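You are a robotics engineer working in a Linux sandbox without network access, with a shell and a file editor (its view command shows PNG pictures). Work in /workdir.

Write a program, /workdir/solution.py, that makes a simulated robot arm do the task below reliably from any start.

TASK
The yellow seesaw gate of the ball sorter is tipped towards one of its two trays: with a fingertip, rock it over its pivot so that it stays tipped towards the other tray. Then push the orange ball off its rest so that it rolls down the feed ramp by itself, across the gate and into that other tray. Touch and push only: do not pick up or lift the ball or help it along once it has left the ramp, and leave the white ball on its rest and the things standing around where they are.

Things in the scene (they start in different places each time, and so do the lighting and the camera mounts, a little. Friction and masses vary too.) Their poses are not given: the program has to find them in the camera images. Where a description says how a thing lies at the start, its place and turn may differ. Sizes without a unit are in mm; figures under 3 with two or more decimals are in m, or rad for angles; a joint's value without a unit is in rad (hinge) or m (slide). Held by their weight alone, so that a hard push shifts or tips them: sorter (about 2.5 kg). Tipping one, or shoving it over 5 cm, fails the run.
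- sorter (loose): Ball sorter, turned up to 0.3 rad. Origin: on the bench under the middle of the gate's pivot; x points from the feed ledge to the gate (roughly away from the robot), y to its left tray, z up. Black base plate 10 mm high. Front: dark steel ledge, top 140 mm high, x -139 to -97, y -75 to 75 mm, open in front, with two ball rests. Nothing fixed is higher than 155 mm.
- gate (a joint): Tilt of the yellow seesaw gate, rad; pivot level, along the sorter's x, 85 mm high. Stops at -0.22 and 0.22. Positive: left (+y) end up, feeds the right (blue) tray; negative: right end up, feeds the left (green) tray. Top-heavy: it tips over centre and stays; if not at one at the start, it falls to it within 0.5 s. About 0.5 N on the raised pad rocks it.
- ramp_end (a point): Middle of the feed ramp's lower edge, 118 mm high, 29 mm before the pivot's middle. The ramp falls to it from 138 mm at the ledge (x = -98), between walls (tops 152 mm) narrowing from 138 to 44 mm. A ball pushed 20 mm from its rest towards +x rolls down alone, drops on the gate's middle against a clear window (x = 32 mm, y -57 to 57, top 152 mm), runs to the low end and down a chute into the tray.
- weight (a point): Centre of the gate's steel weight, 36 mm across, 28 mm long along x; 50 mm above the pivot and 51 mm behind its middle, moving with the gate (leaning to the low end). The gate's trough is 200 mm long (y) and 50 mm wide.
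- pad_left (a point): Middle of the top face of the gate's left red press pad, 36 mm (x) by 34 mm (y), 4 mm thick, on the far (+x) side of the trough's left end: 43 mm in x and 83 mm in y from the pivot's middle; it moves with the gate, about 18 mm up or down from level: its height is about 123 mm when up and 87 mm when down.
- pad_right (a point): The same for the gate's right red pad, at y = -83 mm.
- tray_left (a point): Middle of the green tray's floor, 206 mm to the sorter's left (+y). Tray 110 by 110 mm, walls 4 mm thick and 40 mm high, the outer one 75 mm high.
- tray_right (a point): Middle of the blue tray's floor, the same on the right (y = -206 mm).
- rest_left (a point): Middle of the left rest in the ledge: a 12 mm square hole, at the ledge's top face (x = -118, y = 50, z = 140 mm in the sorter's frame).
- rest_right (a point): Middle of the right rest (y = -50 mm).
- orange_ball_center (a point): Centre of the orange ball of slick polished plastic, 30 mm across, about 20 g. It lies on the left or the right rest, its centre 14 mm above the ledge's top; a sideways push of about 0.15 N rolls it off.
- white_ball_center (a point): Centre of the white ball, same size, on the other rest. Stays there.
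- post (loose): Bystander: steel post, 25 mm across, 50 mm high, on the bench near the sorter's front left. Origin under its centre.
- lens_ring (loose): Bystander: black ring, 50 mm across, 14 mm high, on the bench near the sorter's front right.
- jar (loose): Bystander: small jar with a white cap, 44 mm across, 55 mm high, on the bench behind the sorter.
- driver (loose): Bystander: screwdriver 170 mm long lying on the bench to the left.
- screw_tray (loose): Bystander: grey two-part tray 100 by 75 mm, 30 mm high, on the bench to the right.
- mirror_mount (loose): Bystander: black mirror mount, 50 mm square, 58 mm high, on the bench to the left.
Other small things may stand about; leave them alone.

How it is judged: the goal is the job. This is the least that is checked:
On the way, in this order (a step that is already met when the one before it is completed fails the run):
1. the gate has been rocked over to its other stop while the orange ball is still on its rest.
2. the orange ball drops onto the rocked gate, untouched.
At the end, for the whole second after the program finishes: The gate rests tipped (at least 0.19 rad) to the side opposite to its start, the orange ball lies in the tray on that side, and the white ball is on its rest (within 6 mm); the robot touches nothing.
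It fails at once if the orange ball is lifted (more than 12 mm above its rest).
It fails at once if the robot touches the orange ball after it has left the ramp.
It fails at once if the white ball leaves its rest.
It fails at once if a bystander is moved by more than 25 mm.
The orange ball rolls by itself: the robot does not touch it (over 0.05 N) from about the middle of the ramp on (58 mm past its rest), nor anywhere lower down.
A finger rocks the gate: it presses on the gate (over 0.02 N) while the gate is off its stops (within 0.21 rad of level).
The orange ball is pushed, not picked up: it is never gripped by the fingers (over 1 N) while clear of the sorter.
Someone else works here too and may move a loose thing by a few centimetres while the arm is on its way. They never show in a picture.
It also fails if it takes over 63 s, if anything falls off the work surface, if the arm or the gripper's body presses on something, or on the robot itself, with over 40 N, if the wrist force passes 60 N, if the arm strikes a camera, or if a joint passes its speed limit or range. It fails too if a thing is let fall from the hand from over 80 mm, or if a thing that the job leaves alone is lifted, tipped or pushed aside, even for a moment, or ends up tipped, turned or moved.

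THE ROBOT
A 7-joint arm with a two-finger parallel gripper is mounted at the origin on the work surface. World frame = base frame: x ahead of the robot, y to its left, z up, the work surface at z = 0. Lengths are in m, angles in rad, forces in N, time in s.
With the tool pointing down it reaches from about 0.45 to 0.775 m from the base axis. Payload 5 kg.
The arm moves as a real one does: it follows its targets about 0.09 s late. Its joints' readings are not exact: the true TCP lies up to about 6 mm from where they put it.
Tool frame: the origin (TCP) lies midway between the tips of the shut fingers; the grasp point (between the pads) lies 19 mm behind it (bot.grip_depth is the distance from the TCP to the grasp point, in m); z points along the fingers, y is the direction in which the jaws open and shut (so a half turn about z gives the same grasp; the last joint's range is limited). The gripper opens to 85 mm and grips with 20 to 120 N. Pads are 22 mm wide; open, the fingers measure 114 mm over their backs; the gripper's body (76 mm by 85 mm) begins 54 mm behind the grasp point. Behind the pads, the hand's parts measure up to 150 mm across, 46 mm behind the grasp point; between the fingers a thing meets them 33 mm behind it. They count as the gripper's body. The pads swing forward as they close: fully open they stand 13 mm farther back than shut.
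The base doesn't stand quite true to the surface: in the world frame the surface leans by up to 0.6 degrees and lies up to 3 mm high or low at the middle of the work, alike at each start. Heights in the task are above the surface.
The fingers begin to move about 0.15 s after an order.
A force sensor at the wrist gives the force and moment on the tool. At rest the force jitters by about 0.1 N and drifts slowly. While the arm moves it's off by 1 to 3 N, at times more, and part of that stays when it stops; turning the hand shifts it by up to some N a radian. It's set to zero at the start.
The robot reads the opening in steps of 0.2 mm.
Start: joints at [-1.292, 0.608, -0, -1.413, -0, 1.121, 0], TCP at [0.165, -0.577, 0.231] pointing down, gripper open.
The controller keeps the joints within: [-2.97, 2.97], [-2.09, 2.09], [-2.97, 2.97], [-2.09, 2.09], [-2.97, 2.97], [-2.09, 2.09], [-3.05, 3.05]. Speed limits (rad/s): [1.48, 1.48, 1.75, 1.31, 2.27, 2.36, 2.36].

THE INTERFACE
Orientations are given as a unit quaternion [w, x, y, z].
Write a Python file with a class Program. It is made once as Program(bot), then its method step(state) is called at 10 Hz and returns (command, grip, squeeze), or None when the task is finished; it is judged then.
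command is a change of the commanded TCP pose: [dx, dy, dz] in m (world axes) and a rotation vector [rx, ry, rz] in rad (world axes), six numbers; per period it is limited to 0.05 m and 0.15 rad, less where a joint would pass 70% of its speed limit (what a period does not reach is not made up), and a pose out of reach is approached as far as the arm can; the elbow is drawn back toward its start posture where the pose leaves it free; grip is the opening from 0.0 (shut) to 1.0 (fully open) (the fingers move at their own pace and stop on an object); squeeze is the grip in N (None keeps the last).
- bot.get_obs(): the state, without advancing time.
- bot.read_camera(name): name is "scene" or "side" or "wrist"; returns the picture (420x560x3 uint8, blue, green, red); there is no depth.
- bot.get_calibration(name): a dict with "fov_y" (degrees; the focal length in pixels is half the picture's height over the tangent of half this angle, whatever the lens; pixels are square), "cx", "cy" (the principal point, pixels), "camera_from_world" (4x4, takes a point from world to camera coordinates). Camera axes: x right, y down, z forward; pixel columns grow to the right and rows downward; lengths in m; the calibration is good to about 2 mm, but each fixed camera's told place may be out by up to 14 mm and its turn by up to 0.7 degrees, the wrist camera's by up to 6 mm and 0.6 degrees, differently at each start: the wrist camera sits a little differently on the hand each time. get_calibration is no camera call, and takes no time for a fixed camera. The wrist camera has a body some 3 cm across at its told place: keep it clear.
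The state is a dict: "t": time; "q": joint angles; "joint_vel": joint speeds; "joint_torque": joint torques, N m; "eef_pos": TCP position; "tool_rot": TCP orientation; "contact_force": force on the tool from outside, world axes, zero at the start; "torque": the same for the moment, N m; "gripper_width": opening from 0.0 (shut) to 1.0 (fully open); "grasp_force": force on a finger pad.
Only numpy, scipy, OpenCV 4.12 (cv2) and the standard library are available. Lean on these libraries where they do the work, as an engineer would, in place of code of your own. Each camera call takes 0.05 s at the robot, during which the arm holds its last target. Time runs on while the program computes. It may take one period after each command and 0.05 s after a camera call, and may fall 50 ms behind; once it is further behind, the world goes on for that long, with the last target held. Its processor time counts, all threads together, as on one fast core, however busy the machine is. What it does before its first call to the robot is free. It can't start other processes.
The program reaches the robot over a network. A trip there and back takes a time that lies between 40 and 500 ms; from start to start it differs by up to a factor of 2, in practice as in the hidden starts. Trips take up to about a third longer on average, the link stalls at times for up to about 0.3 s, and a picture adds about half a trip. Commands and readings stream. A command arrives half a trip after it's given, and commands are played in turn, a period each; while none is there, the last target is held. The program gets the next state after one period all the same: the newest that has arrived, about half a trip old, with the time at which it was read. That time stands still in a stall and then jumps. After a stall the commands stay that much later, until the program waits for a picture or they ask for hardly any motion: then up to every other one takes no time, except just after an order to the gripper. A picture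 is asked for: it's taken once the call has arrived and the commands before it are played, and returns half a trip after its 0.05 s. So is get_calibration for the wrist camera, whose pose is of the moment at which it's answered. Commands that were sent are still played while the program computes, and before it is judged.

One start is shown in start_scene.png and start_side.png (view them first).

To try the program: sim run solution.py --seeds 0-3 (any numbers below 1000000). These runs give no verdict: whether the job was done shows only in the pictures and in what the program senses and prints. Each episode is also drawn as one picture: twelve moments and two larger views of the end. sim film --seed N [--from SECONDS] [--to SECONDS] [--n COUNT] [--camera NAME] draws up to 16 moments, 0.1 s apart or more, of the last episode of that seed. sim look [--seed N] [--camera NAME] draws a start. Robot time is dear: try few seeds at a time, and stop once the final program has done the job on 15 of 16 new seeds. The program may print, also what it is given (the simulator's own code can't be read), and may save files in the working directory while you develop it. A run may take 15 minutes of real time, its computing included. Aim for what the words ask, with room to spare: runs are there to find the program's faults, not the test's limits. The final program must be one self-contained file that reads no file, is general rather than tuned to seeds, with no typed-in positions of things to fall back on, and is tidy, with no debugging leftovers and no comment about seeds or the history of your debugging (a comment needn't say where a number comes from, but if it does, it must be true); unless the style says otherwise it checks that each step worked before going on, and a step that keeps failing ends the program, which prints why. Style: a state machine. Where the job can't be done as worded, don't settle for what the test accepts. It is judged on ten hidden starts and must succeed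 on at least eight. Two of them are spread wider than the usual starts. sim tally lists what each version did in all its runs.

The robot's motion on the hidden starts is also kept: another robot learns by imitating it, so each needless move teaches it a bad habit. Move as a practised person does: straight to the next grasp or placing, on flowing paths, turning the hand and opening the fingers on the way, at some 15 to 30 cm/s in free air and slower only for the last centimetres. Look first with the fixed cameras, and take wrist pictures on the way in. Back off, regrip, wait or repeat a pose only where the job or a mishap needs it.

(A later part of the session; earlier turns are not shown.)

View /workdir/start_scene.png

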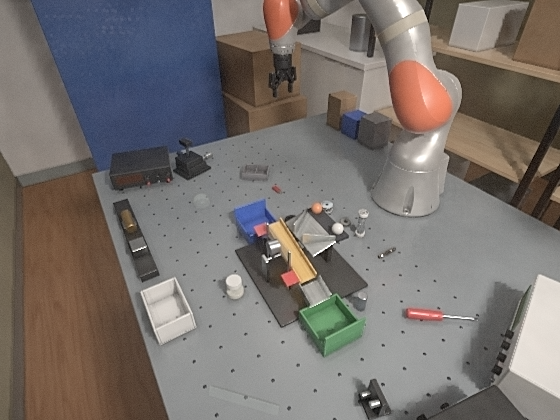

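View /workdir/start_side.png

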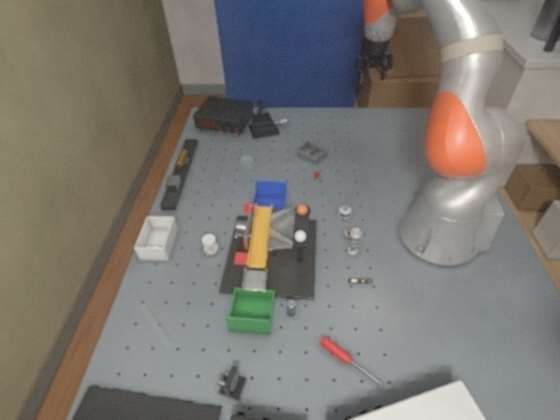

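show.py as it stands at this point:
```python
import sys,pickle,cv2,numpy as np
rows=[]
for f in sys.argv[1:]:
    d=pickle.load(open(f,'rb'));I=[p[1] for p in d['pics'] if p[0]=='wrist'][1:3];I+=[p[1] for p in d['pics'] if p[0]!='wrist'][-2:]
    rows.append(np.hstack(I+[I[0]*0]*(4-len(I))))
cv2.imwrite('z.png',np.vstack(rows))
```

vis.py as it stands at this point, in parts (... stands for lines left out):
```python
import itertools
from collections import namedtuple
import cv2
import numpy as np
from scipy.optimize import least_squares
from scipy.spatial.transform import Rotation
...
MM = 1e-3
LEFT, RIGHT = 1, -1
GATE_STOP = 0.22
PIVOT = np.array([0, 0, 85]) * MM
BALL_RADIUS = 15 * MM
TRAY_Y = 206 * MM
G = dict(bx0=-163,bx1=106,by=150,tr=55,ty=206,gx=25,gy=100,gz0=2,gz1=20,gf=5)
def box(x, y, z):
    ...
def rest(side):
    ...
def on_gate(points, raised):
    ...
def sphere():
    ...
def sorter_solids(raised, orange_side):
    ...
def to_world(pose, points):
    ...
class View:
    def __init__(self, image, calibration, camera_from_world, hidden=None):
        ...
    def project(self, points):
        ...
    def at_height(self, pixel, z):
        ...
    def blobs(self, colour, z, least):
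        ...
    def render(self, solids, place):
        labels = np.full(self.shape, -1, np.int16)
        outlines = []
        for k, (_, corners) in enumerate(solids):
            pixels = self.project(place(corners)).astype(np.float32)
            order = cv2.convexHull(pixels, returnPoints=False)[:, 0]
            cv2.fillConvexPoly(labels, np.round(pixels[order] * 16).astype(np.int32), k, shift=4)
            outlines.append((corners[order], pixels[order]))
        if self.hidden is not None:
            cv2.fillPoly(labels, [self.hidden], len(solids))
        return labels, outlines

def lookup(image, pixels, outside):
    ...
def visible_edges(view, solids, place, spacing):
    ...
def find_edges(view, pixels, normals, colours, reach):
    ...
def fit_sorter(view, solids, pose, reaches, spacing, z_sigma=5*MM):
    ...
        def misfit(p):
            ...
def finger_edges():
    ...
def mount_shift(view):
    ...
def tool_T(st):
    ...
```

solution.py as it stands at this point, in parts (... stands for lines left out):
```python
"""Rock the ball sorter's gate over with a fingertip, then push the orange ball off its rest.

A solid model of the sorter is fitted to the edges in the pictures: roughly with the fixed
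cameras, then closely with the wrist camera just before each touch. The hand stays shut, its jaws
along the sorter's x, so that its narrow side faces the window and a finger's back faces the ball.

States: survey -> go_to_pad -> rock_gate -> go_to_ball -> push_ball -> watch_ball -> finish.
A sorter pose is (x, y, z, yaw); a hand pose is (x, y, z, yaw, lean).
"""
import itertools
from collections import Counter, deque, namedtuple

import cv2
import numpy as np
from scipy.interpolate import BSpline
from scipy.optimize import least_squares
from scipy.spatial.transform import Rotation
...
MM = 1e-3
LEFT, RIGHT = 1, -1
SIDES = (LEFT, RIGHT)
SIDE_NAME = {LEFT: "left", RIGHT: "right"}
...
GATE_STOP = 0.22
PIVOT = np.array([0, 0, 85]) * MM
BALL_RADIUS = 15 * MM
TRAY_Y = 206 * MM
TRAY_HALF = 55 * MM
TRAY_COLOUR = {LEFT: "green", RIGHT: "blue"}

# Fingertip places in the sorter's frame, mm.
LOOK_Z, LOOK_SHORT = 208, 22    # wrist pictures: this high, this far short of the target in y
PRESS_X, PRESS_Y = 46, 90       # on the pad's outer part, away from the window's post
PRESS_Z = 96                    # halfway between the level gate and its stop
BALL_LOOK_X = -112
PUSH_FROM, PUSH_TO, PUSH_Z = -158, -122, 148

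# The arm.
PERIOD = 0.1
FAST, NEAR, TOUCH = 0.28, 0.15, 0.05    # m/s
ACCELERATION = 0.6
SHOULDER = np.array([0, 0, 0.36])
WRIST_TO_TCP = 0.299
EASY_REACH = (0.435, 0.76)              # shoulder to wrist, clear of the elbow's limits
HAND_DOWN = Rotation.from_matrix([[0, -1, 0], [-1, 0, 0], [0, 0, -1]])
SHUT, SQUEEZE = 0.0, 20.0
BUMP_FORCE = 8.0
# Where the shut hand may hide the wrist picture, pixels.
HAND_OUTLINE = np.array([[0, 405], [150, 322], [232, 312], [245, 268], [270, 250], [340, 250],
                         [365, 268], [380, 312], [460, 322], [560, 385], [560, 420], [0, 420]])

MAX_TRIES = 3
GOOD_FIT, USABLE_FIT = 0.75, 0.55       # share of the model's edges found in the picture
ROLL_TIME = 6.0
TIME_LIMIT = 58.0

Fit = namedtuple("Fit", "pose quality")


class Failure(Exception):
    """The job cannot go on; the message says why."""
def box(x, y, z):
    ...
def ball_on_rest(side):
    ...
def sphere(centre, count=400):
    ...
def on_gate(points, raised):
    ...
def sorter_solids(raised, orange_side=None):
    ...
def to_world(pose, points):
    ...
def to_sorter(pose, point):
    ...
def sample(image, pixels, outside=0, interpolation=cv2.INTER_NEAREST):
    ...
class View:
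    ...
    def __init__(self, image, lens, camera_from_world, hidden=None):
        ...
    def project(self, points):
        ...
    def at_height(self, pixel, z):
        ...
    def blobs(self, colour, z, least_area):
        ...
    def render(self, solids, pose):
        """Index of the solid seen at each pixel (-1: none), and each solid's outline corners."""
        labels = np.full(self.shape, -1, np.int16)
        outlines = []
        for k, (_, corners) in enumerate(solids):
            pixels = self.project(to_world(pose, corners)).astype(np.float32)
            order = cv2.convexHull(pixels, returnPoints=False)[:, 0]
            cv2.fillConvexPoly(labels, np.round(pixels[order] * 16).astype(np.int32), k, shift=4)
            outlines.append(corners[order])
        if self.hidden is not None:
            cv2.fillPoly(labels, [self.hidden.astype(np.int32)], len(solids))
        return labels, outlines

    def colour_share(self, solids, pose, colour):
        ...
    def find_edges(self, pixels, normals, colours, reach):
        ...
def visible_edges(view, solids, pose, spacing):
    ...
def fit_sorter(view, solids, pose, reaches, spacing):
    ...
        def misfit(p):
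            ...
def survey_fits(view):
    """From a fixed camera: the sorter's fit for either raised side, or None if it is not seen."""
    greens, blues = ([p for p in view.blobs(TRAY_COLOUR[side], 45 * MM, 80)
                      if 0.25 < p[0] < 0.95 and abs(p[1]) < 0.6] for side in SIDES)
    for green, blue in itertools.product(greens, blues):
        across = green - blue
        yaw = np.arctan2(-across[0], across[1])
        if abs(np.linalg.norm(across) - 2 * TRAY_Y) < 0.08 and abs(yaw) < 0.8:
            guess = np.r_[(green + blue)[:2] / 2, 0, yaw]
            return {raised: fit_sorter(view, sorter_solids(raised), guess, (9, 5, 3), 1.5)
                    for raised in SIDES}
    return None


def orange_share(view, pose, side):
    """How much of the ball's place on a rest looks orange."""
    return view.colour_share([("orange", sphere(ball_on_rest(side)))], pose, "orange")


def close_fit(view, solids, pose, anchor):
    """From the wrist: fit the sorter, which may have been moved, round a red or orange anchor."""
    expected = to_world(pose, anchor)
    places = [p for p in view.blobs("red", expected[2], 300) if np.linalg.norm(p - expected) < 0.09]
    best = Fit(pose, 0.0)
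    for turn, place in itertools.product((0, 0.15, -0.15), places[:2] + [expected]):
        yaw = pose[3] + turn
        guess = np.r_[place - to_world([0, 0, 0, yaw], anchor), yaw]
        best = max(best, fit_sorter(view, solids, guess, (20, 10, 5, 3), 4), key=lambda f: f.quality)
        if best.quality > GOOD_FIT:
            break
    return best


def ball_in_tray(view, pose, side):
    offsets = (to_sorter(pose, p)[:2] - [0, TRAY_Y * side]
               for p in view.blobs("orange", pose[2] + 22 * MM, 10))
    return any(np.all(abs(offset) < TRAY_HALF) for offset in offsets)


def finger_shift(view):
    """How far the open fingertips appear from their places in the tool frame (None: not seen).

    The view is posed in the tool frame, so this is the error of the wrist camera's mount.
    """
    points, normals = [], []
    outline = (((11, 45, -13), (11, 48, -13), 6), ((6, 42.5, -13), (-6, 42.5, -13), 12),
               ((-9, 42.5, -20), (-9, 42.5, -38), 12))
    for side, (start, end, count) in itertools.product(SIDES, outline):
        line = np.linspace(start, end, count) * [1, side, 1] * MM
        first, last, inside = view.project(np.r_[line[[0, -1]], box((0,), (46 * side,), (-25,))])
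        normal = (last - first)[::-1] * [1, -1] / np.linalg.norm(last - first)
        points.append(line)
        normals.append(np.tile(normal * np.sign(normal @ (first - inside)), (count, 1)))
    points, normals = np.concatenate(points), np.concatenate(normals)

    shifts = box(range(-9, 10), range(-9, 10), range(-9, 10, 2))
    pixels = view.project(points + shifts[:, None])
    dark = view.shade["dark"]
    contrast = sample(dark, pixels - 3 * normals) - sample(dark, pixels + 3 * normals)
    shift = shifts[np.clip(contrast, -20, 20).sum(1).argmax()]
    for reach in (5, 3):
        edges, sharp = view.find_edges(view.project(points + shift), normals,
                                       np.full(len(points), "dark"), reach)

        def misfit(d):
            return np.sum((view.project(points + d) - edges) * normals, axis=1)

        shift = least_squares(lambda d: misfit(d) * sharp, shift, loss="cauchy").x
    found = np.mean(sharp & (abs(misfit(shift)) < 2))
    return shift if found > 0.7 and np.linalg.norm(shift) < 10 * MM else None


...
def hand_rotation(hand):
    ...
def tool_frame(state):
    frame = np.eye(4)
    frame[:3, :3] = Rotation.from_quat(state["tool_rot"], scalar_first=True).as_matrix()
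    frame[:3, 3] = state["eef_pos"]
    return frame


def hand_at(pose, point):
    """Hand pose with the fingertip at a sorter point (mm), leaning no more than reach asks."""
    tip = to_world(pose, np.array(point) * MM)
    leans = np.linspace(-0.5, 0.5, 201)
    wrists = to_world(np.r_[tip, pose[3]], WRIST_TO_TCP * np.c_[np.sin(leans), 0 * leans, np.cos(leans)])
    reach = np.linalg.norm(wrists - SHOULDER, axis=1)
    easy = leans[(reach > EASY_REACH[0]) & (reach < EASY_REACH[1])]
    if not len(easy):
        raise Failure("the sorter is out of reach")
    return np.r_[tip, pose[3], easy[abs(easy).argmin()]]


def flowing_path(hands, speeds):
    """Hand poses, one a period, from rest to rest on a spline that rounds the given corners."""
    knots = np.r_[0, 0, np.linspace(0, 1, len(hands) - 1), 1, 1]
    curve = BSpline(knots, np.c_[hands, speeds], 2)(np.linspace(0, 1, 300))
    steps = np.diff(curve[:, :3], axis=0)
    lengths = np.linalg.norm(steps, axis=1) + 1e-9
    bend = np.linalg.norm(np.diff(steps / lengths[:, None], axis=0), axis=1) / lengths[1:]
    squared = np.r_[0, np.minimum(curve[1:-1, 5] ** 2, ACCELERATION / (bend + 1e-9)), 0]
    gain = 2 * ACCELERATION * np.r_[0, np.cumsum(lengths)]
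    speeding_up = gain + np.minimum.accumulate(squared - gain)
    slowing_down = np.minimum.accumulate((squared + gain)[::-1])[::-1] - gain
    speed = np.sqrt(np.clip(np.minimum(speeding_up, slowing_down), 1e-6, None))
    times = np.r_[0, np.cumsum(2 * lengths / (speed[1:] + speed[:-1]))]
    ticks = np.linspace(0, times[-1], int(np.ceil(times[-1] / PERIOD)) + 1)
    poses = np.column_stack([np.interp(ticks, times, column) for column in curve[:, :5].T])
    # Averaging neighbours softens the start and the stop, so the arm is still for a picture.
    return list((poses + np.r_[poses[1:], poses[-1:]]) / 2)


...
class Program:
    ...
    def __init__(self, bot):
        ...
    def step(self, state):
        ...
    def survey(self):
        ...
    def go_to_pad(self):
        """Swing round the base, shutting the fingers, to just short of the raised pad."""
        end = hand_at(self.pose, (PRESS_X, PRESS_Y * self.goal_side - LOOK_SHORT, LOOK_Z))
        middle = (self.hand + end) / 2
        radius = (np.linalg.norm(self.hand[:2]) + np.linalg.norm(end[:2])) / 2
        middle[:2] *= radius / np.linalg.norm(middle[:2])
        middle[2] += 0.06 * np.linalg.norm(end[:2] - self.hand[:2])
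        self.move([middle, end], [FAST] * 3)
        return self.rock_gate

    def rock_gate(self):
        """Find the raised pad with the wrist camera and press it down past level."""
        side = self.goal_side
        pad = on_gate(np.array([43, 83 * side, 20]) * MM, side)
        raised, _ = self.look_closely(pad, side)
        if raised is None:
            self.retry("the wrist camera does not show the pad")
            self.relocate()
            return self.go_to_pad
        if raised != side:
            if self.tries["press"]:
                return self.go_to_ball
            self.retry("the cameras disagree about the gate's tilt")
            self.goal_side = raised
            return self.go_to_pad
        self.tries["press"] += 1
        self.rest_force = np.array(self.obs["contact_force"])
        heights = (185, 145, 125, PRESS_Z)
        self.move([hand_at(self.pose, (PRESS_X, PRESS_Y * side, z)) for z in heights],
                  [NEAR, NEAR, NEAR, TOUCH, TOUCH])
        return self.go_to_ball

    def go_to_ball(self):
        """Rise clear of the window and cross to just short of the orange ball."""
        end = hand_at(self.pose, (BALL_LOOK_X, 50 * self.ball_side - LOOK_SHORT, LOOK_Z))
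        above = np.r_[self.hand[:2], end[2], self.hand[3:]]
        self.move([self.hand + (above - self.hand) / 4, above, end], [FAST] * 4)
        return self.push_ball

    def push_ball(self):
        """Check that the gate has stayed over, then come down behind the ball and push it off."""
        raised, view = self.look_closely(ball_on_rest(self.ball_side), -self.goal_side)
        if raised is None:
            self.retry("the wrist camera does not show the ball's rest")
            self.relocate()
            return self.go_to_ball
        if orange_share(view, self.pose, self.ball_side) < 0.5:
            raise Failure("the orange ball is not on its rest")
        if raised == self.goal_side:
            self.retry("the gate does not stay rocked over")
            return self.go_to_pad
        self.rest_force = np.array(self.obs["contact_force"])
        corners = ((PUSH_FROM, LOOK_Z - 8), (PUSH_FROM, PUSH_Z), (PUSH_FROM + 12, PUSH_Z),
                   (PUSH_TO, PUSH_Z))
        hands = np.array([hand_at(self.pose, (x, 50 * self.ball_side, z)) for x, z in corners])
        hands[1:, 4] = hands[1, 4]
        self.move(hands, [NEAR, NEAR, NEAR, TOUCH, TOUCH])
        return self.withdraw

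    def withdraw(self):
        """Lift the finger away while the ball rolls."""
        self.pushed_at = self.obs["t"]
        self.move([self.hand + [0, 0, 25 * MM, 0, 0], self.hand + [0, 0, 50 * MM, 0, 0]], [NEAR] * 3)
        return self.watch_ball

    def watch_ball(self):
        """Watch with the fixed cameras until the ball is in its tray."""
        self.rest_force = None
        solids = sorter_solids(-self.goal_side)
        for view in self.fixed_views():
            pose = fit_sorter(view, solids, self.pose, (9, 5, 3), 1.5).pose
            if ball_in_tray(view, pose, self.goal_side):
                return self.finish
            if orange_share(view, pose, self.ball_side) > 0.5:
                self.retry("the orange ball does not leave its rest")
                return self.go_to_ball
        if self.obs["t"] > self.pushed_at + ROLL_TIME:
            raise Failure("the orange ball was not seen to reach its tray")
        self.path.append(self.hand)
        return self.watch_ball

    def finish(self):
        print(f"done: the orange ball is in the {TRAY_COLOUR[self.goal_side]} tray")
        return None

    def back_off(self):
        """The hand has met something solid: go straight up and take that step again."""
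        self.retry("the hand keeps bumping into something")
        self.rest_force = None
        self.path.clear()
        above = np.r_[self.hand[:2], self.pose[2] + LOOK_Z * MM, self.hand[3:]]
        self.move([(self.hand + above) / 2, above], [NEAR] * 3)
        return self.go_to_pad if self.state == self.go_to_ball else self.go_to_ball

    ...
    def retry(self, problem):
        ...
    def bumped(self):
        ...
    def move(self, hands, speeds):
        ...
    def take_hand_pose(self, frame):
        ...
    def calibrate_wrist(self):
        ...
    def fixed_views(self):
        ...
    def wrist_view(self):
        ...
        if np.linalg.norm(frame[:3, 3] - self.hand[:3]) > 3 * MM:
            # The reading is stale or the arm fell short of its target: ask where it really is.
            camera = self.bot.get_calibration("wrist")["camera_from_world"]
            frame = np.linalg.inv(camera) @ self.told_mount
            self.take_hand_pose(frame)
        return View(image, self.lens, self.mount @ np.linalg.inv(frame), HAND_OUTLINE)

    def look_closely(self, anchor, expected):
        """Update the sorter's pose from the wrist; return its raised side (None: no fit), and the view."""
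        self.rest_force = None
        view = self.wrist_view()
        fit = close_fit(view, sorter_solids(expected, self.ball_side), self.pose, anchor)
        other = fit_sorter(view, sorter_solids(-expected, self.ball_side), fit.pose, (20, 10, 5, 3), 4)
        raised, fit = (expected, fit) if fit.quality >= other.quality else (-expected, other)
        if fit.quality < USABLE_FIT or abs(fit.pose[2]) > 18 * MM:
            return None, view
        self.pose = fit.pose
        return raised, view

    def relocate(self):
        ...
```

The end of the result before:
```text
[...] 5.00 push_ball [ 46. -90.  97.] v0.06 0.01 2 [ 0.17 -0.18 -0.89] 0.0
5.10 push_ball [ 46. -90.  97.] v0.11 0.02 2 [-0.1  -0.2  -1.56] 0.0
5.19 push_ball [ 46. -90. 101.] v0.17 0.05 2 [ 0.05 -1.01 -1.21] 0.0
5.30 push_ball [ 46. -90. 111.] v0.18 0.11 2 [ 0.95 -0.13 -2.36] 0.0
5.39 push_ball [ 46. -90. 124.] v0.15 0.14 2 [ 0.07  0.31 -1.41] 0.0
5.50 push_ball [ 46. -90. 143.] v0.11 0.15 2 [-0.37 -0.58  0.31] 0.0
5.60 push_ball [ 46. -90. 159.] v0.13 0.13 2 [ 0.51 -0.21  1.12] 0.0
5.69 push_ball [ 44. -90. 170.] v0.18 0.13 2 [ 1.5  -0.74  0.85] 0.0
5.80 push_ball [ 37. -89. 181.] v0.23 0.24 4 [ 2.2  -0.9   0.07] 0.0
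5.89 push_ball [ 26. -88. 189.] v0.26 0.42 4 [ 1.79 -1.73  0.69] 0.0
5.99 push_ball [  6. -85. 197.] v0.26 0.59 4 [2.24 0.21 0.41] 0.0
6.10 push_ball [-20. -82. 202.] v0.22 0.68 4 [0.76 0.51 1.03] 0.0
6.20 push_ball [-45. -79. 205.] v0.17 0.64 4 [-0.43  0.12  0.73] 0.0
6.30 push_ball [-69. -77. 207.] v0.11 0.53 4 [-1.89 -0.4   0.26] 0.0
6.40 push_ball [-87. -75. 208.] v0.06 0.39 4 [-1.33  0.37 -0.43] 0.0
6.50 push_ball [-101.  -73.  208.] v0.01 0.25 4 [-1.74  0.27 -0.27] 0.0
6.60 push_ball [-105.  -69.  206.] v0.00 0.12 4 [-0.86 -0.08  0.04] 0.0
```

```bash
cd /workdir; python3 - <<'E'
s=open('solution.py').read()
def rep(a,b):
    global s
    assert s.count(a)==1,a
    s=s.replace(a,b)
rep('''LOOK_Z, LOOK_SHORT = 208, 22    # wrist pictures: this high, this far short of the target in y
''','''LOOK_Z = 210                    # wrist pictures are taken this high and, so that the fingers
PAD_LOOK_X, BALL_LOOK_X = 12, -88   # do not hide the target, a little short of it
''')
rep("BALL_LOOK_X = -112\n","")
rep("(PRESS_X, PRESS_Y * self.goal_side - LOOK_SHORT, LOOK_Z)","(PAD_LOOK_X, 83 * self.goal_side, LOOK_Z)")
rep("50 * self.ball_side - LOOK_SHORT, LOOK_Z","50 * self.ball_side, LOOK_Z")
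rep('''WRIST_TO_TCP = 0.299
EASY_REACH = (0.435, 0.76)              # shoulder to wrist, clear of the elbow's limits
''','''UPPER_ARM, FOREARM, WRIST_TO_TCP = 0.42, 0.40, 0.299
ELBOW_RANGE = (0.75, 2.02)              # clear of the stretched arm and of the joint's stop
ELBOW_SPEED = 0.75
''')
a=s.index("def hand_at(");b=s.index("def flowing_path")
s=s[:a]+'''def elbow_bend(hands):
    """The elbow's angle for each hand pose."""
    yaw, lean = hands[:, 3], hands[:, 4]
    up = np.c_[np.sin(lean) * np.cos(yaw), np.sin(lean) * np.sin(yaw), np.cos(lean)]
    reach = np.linalg.norm(hands[:, :3] + WRIST_TO_TCP * up - SHOULDER, axis=1)
    cosine = (reach ** 2 - UPPER_ARM ** 2 - FOREARM ** 2) / (2 * UPPER_ARM * FOREARM)
    return np.arccos(np.clip(cosine, -1, 1))


def hand_at(pose, point):
    """Hand pose with the fingertip at a sorter point (mm), leaning no more than reach asks."""
    leans = np.linspace(-0.5, 0.5, 201)
    upright = np.r_[to_world(pose, np.array(point) * MM), pose[3]]
    hands = np.c_[np.tile(upright, (len(leans), 1)), leans]
    bend = elbow_bend(hands)
    hands = hands[(bend > ELBOW_RANGE[0]) & (bend < ELBOW_RANGE[1])]
    if not len(hands):
        raise Failure("the sorter is out of reach")
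    return hands[abs(hands[:, 4]).argmin()]


'''+s[b:]
rep('''    bend = np.linalg.norm(np.diff(steps / lengths[:, None], axis=0), axis=1) / lengths[1:]
    squared = np.r_[0, np.minimum(curve[1:-1, 5] ** 2, ACCELERATION / (bend + 1e-9)), 0]
''','''    curvature = np.linalg.norm(np.diff(steps / lengths[:, None], axis=0), axis=1) / lengths[1:]
    elbow_rate = abs(np.diff(elbow_bend(curve))) / lengths
    allowed = np.min([curve[1:-1, 5], np.sqrt(ACCELERATION / (curvature + 1e-9)),
                      ELBOW_SPEED / (elbow_rate[1:] + 1e-9)], axis=0)
    squared = np.r_[0, allowed, 0] ** 2
''')
rep("heights = (185, 145","heights = (195, 145")
open('solution.py','w').write(s)
E
rm data/r_*; cat solution.py devtail.py > dev.py; sim run dev.py --seeds 0-1;python3 show.py data/r_*
```

View /workdir/z.png

```text
seed 0: ran (10.88 s)
  peaks (forces smoothed over 0.04 s; joint_speed as a share of its limit): {'wrist_N': 1.46, 'joint_speed': 0.54}
  printed:
    gate raised on the right, orange ball on the right
       close [ 625.8  -72.2    1.9 -285.6] d [ 6.7  4.1 10.6 10. ] 0.91
       close [ 624.1  -73.3    3.7 -287.5] d [-1.7 -1.1  1.7 -1.8] 0.83
    done: the orange ball is in the blue tray
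    data/r_1799216954_62408.pkl t 9.2 mount [ 1.4  5.1 -1.9] lean 0.0 q4 -1.9
seed 1: ran (11.76 s)
  peaks (forces smoothed over 0.04 s; joint_speed as a share of its limit): {'wrist_N': 1.71, 'joint_speed': 0.37}
  printed:
    gate raised on the left, orange ball on the right
       close [617.2   3.8   4.5 268.3] d [-1.   3.4 14.4 -0.8] 0.93
       close [615.5   2.1   2.8 268.7] d [-1.7 -1.7 -1.6  0.3] 0.81
    done: the orange ball is in the green tray
    data/r_1799216954_61548.pkl t 10.1 mount [-4.4  4.  -1.6] lean 0.0 q4 -1.84
seed 0 drawn, picture: /workdir/pics/film_14_0.png
seed 1 drawn, picture: /workdir/pics/film_14_1.png
2 run
```

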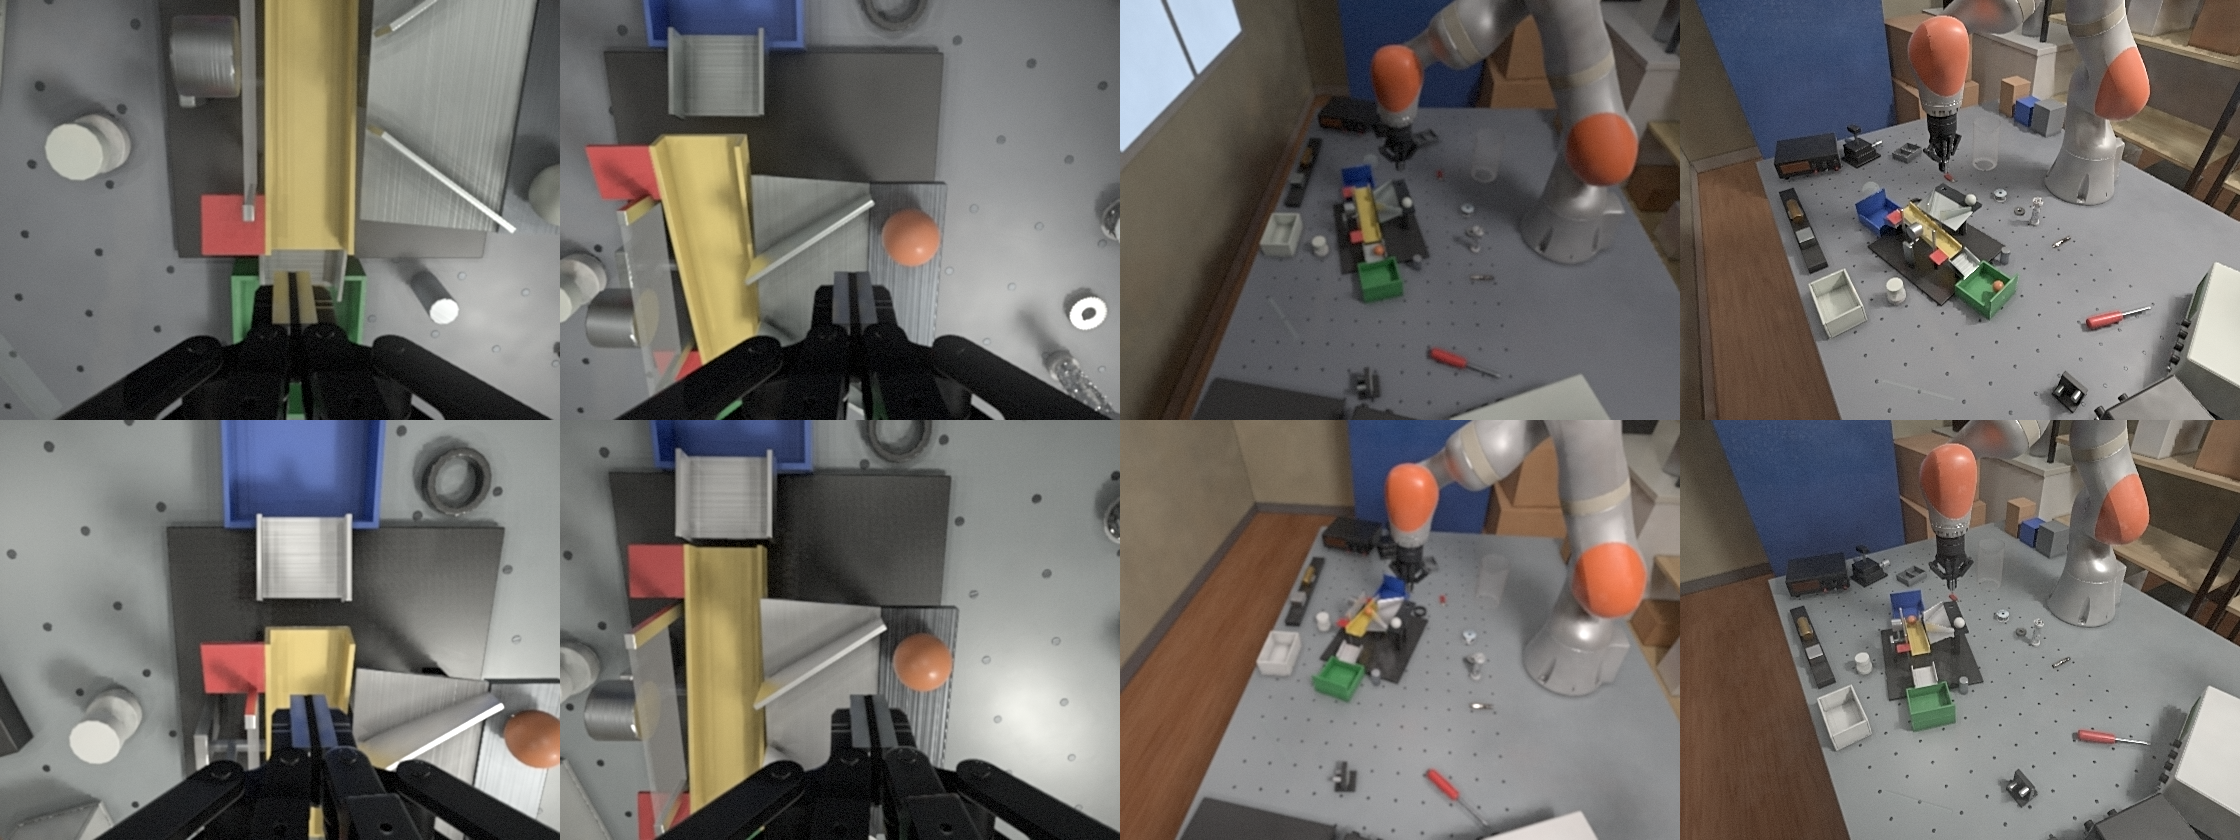

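View /workdir/pics/film_14_0.png

View /workdir/pics/film_14_1.png

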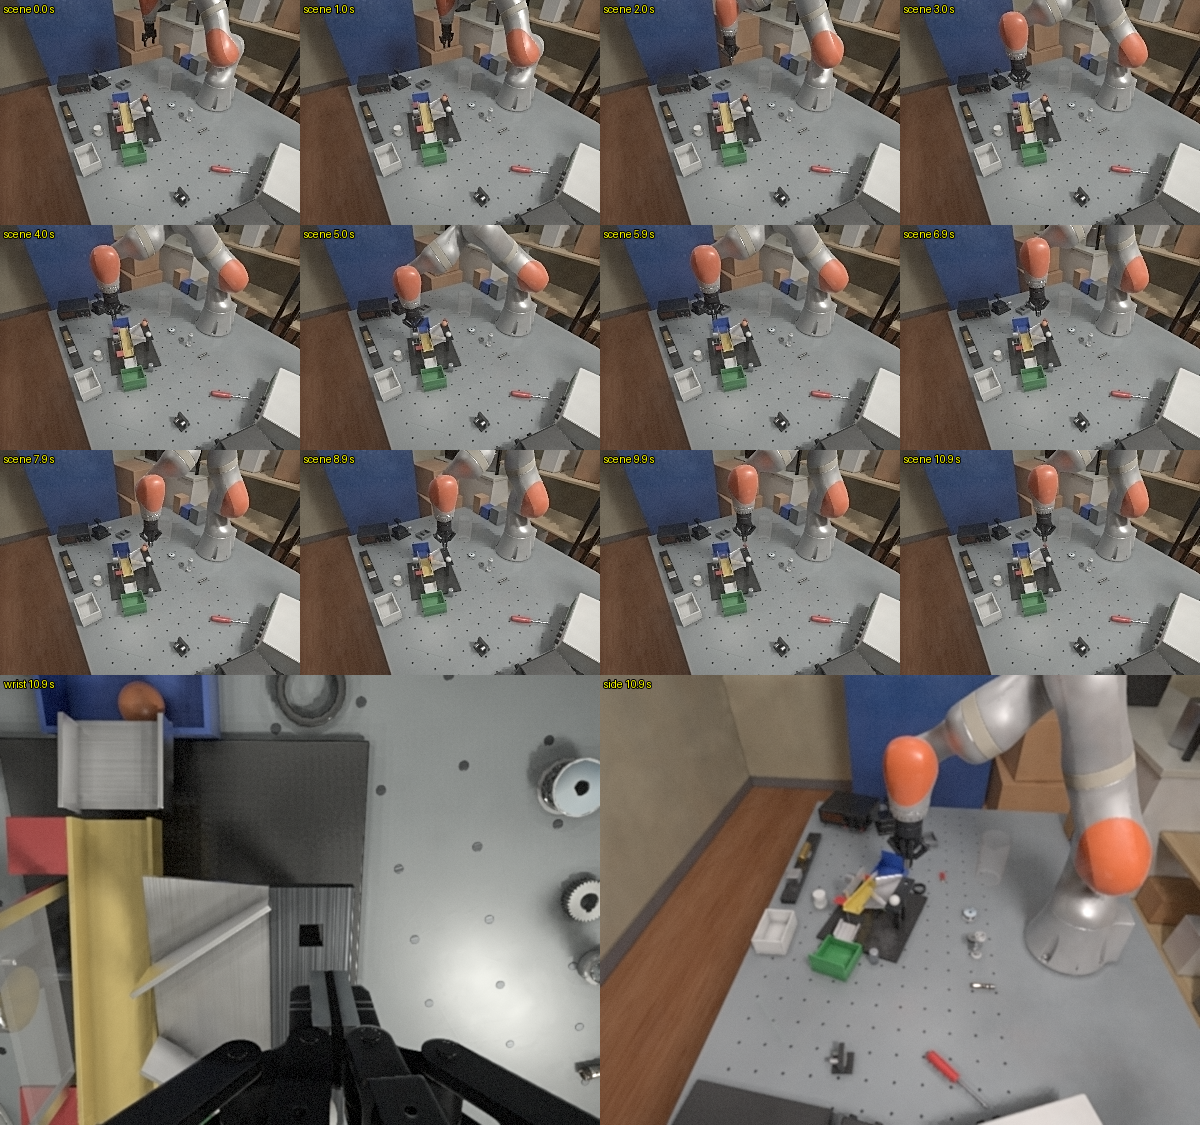

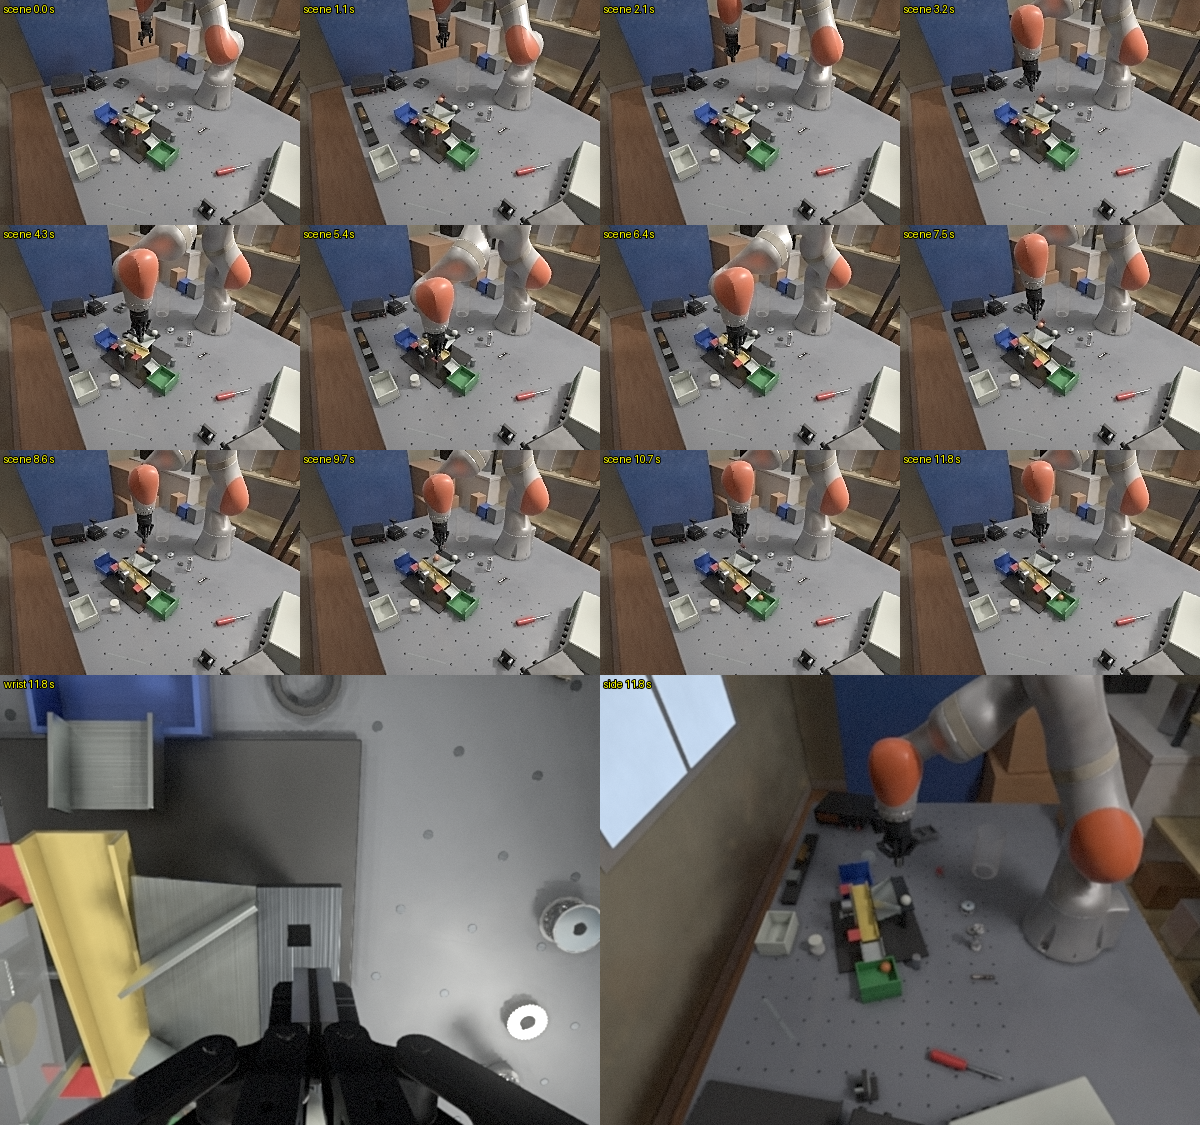

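```bash
cd /workdir; sim film --seed 1 --from 8.7 --to 11.7 --n 16 --camera side; sim film --seed 0 --from 4.2 --to 8.9 --n 16 --camera wrist
```

```text
picture: /workdir/pics/part_0_1.png
picture: /workdir/pics/part_1_0.png
```

View /workdir/pics/part_0_1.png

View /workdir/pics/part_1_0.png

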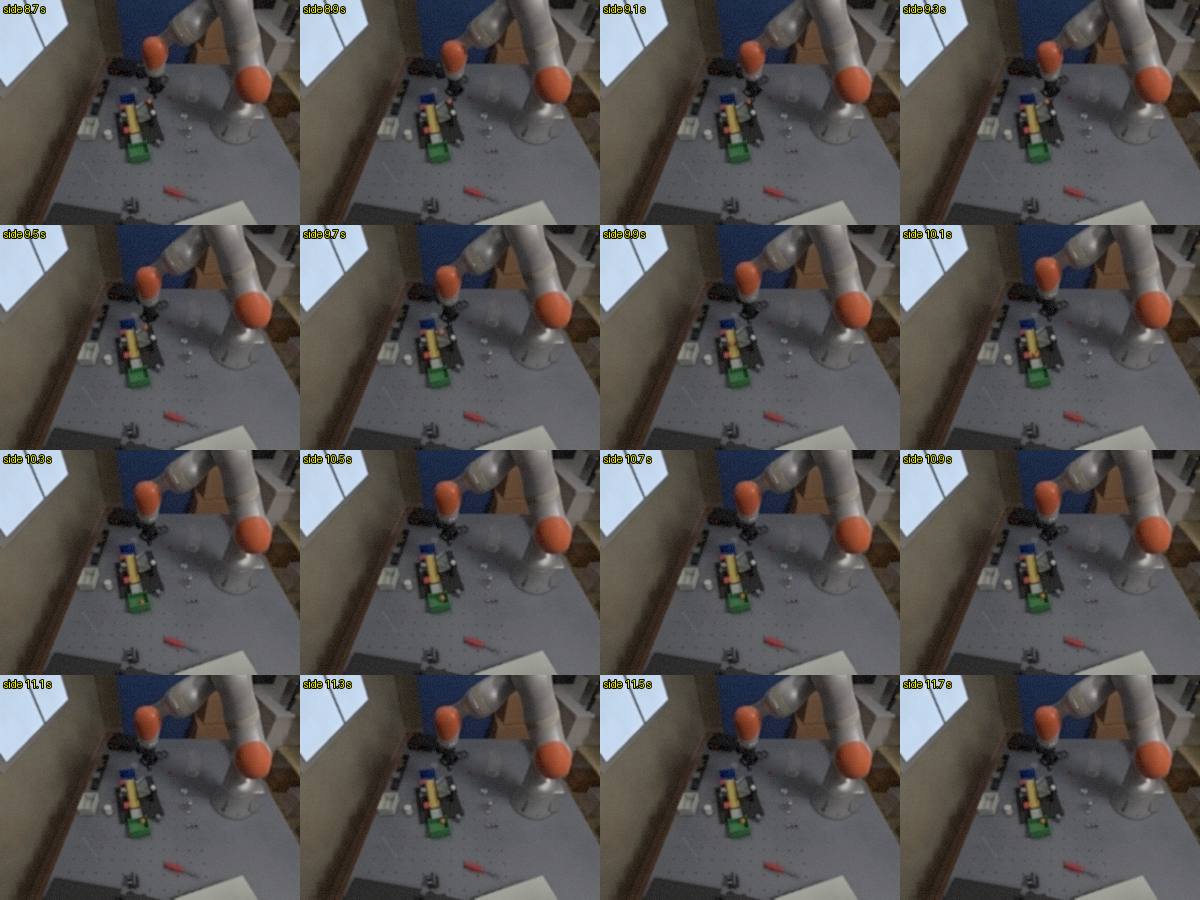

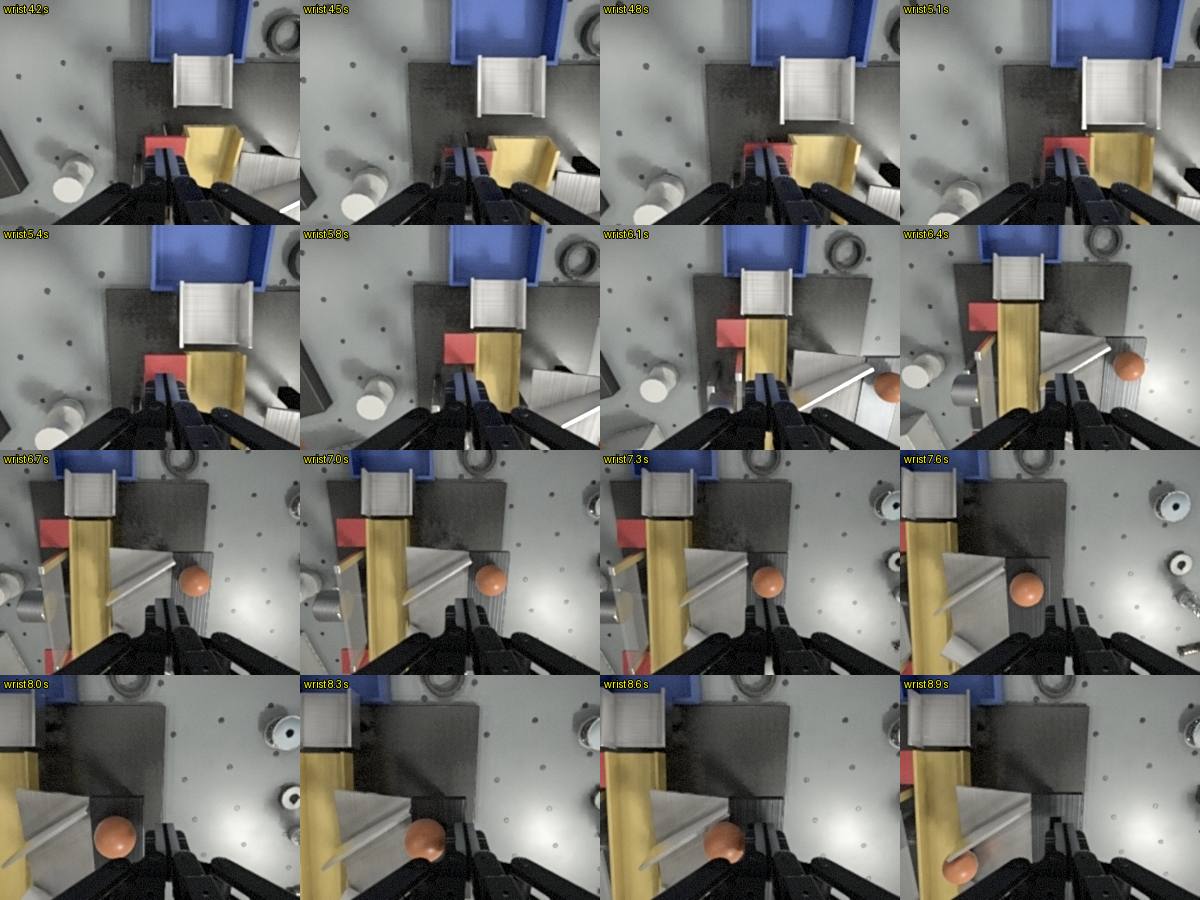

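```bash
cd /workdir; python3 - <<'E'
s=open('solution.py').read()
def rep(a,b):
    global s
    assert s.count(a)==1,a
    s=s.replace(a,b)
def between(a,b,new):
    global s
    i=s.index(a);j=s.index(b,i);s=s[:i]+new+s[j:]
between("def close_fit(","def finger_shift",'''def search_sorter(view, solids, pose):
    """The pose within a few centimetres of the given one whose colours match the picture best."""
    shifts = box(range(-70, 71, 7), range(-70, 71, 7), (0,))
    turns = np.linspace(-0.3, 0.3, 9)
    votes = {colour: np.where(mask, 1, -1).astype(np.int16) for colour, mask in view.mask.items()}
    for vote in votes.values():
        cv2.fillPoly(vote, [view.hidden], 0)
    score = np.zeros((len(turns), len(shifts)))
    for colour, corners in solids:
        if colour in votes:
            inner = 0.85 * corners[::len(corners) // 8] + 0.15 * corners.mean(0)
            for row, turn in zip(score, turns):
                points = to_world(pose + [0, 0, 0, turn], inner) + shifts[:, None]
                row += sample(votes[colour], view.project(points)).sum(1)
    i, j = np.unravel_index(score.argmax(), score.shape)
    return pose + np.r_[shifts[j], turns[i]]


def close_fit(view, solids, pose):
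    """From the wrist: fit the sorter where it is expected, or else wherever it was moved to."""
    fit = fit_sorter(view, solids, pose, *WRIST_SEARCH)
    if fit.quality > GOOD_FIT:
        return fit
    moved = fit_sorter(view, solids, search_sorter(view, solids, pose), *WRIST_SEARCH)
    return max(fit, moved, key=lambda f: f.quality)


def ball_in_tray(view, pose, side):
    offsets = (to_sorter(pose, p)[:2] - [0, TRAY_Y * side]
               for p in view.blobs("orange", pose[2] + 20 * MM, 60))
    return any(np.all(abs(offset) < TRAY_HALF) for offset in offsets)


''')
rep("guess, (9, 5, 3), 1.5)","guess, *FIXED_SEARCH)")
rep("ROLL_TIME = 6.0\n","ROLL_TIME = 5.0\n")
rep("MAX_TRIES = 3\n",'''# Edge search for each kind of camera: its reach in each round and the points' spacing, pixels.
FIXED_SEARCH = ((9, 5, 3), 1.5)
WRIST_SEARCH = ((20, 10, 5, 3), 4)

MAX_TRIES = 3
''')
rep("[560, 420], [0, 420]])","[560, 420], [0, 420]],\n                        np.int32)")
rep("[self.hidden.astype(np.int32)]","[self.hidden]")
rep("PUSH_FROM, PUSH_TO, PUSH_Z = -158, -122, 148\n","PUSH_FROM, PUSH_TO, PUSH_Z = -158, -122, 148\nWATCH_X, WATCH_Y, WATCH_Z = -105, 105, 265   # from here the wrist camera sees into the tray\n")
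rep('''        pad = on_gate(np.array([43, 83 * side, 20]) * MM, side)
        raised, _ = self.look_closely(pad, side)''','''        raised, _ = self.look_closely()''')
rep("self.look_closely(ball_on_rest(self.ball_side), -self.goal_side)","self.look_closely()")
between("    def withdraw(","    def back_off",'''    def withdraw(self):
        """While the ball rolls, lift the hand away to where its camera sees the tray."""
        self.pushed_at = self.obs["t"]
        end = hand_at(self.pose, (WATCH_X, WATCH_Y * self.goal_side, WATCH_Z))
        self.move([np.r_[self.hand[:2], end[2] - 25 * MM, end[3:]], end], [FAST] * 3)
        return self.check_tray

    def check_tray(self):
        """Finish once the ball is seen in its tray; push again if it is still on its rest."""
        self.rest_force = None
        if ball_in_tray(self.wrist_view(), self.pose, self.goal_side):
            print(f"done: the orange ball is in the {TRAY_COLOUR[self.goal_side]} tray")
            return None
        for view in self.fixed_views():
            pose = fit_sorter(view, sorter_solids(-self.goal_side), self.pose, *FIXED_SEARCH).pose
            if orange_share(view, pose, self.ball_side) > 0.5:
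                self.retry("the orange ball does not leave its rest")
                return self.go_to_ball
        if self.obs["t"] > self.pushed_at + ROLL_TIME:
            raise Failure("the orange ball left its rest but is not seen in its tray")
        self.path.append(self.hand)
        return self.check_tray

''')
between("    def look_closely(","        if fit.quality < USABLE_FIT or",'''    def look_closely(self):
        """Update the sorter's pose from the wrist; give its raised side (None: no fit) and the view."""
        self.rest_force = None
        view = self.wrist_view()
        fits = {}
        for raised in (-self.goal_side, self.goal_side) if self.tries["press"] else (self.goal_side, -self.goal_side):
            fits[raised] = close_fit(view, sorter_solids(raised, self.ball_side), self.pose)
            if fits[raised].quality > GOOD_FIT:
                break
        raised, fit = max(fits.items(), key=lambda item: item[1].quality)
''')
rep('''        for raised in (-self.goal_side, self.goal_side) if self.tries["press"] else (self.goal_side, -self.goal_side):
''','''        for raised in (expected, -expected):
''')
rep("def look_closely(self):","def look_closely(self, expected):")
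rep("raised, _ = self.look_closely()","raised, _ = self.look_closely(side)")
rep("raised, view = self.look_closely()","raised, view = self.look_closely(-self.goal_side)")
rep("push_ball -> watch_ball -> finish.","push_ball -> withdraw -> check_tray.")
rep('''        above = np.r_[self.hand[:2], end[2], self.hand[3:]]
        self.move([self.hand + (above - self.hand) / 4, above, end], [FAST] * 4)
''','''        above = np.r_[self.hand[:2], end[2], self.hand[3:]]
        self.move([self.hand + (above - self.hand) / 4, above, end], [FAST] * 4)
''')
open('solution.py','w').write(s)
s=open('devtail.py').read().replace(",anchor","");open('devtail.py','w').write(s)
E
cat > t5.py <<'E'
from solution import *
import pickle,glob,time
np.set_printoptions(precision=1,suppress=True,linewidth=200)
rng=np.random.default_rng(0)
for f in sorted(glob.glob('data/r_*')):
    d=pickle.load(open(f,'rb'));p0=d['log'][-1][3]
    for (n,im,ob,_),r in zip([p for p in d['pics'] if p[0]=='wrist'][1:3],(d['goal'],-d['goal'])):
        V=View(im,d['lens'],d['mount']@np.linalg.inv(tool_frame(ob)),HAND_OUTLINE);sol=sorter_solids(r,d['ball'])
        ref=close_fit(V,sol,p0);bad=[];t=time.process_time();W=[]
        for k in range(12):
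            p=p0+rng.uniform(-1,1,4)*[.05,.05,.01,.2];F=close_fit(V,sol,p)
            if np.abs((F.pose-ref.pose)/[.003,.003,.003,.02]).max()>1:bad.append(((F.pose-ref.pose)*1e3,round(F.quality,2)))
        t=(time.process_time()-t)/12
        print(f,r,round(ref.quality,2),'wrong gate',round(close_fit(V,sorter_solids(-r,d['ball']),p0).quality,2),'cpu',round(t,3),bad)
E
python3 t5.py; mkdir -p old; mv data/r_* old/; cat solution.py devtail.py > dev.py; sim run dev.py --seeds 2-7
```

```text
data/r_1799216954_61548.pkl 1 0.93 wrong gate 0.54 cpu 0.035 [(array([-2.9, 10.9,  3.4, -0.9]), np.float64(0.75)), (array([-4. , 15.4,  5.2, -0.4]), np.float64(0.77))]
data/r_1799216954_61548.pkl -1 0.81 wrong gate 0.41 cpu 0.041 []
data/r_1799216954_62408.pkl -1 0.91 wrong gate 0.48 cpu 0.039 []
data/r_1799216954_62408.pkl 1 0.83 wrong gate 0.41 cpu 0.041 []
seed 2: ran (12.14 s)
  peaks (forces smoothed over 0.04 s; joint_speed as a share of its limit): {'wrist_N': 1.5, 'joint_speed': 0.54}
  printed:
    gate raised on the left, orange ball on the right
       close [ 621.4  -67.9    3.4 -256.3] d [-8.8 -2.1 22.9 -8.4] 0.98
       close [ 619.9  -70.1    1.  -253.2] d [-1.5 -2.3 -2.4  3.1] 0.87
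    done: the orange ball is in the green tray
    data/r_1799217065_61990.pkl t 10.7 mount [0.3 5.6 0.4] lean 0.0 q4 -1.91
seed 3: ran (12.25 s)
  peaks (forces smoothed over 0.04 s; joint_speed as a share of its limit): {'wrist_N': 1.7, 'joint_speed': 0.48}
  printed:
    gate raised on the left, orange ball on the right
       close [641.5 -55.7   4.2  44.8] d [-2.5 -0.5  3.2 -2.1] 0.97
       close [640.  -57.8   3.2  47.7] d [-1.5 -2.1 -1.   2.9] 0.83
    done: the orange ball is in the green tray
    data/r_1799217065_63997.pkl t 10.8 mount [-0.3  1.9 -3.8] lean 0.0 q4 -1.8
seed 4: ran (12.61 s)
  peaks (forces smoothed over 0.04 s; joint_speed as a share of its limit): {'wrist_N': 1.51, 'joint_speed': 0.55}
  printed:
    gate raised on the left, orange ball on the right
       close [ 614.7  -34.7    4.2 -249.1] d [ 0.8  1.9  9.4 -0.6] 0.97
       close [ 612.4  -34.3    2.2 -247.2] d [-2.3  0.4 -2.   1.9] 0.81
    done: the orange ball is in the green tray
    data/r_1799217065_61235.pkl t 11.1 mount [-0.3 -0.8  3. ] lean 0.0 q4 -1.95
seed 5: ran (11.75 s, 0.05 s of it while the program computed)
  peaks (forces smoothed over 0.04 s; joint_speed as a share of its limit): {'wrist_N': 1.7, 'joint_speed': 0.57}
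  printed:
    gate raised on the left, orange ball on the left
       close [ 550.    -1.6    2.7 -139.6] d [ -5.9   5.8   7.1 -14.3] 0.98
       close [ 548.6   -4.3    2.7 -136.6] d [-1.4 -2.7  0.   3. ] 0.86
    done: the orange ball is in the green tray
    data/r_1799217066_54859.pkl t 10.3 mount [ 0.8 -3.1  0.1] lean 0.08 q4 -2.02
seed 6: ran (12.1 s)
  peaks (forces smoothed over 0.04 s; joint_speed as a share of its limit): {'wrist_N': 1.48, 'joint_speed': 0.54}
  printed:
    gate raised on the left, orange ball on the left
       close [576.4 -12.8   2.4 -79.6] d [-6.3 -3.8  1.1 -7.2] 0.98
       close [575.1 -15.4   4.2 -75.6] d [-1.3 -2.6  1.8  4. ] 0.85
    done: the orange ball is in the green tray
    data/r_1799217077_57510.pkl t 10.6 mount [ 1.4  2.9 -5.6] lean 0.02 q4 -2.01
seed 7: ran (12.22 s)
  peaks (forces smoothed over 0.04 s; joint_speed as a share of its limit): {'wrist_N': 1.68, 'joint_speed': 0.42}
  printed:
    gate raised on the right, orange ball on the left
       close [543.1  93.4   1.   84.6] d [ 3.  -3.9  3.2 -0.5] 0.95
       close [542.1  91.9   2.3  85.5] d [-1.1 -1.5  1.3  1. ] 0.76
    done: the orange ball is in the blue tray
    data/r_1799217077_54205.pkl t 10.7 mount [-2.   2.  -2.7] lean 0.09 q4 -2.02
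seed 2 drawn, picture: /workdir/pics/film_20_2.png
seed 3 drawn, picture: /workdir/pics/film_20_3.png
seed 4 drawn, picture: /workdir/pics/film_20_4.png
seed 5 drawn, picture: /workdir/pics/film_20_5.png
seed 6 drawn, picture: /workdir/pics/film_20_6.png
seed 7 drawn, picture: /workdir/pics/film_20_7.png
6 run
```

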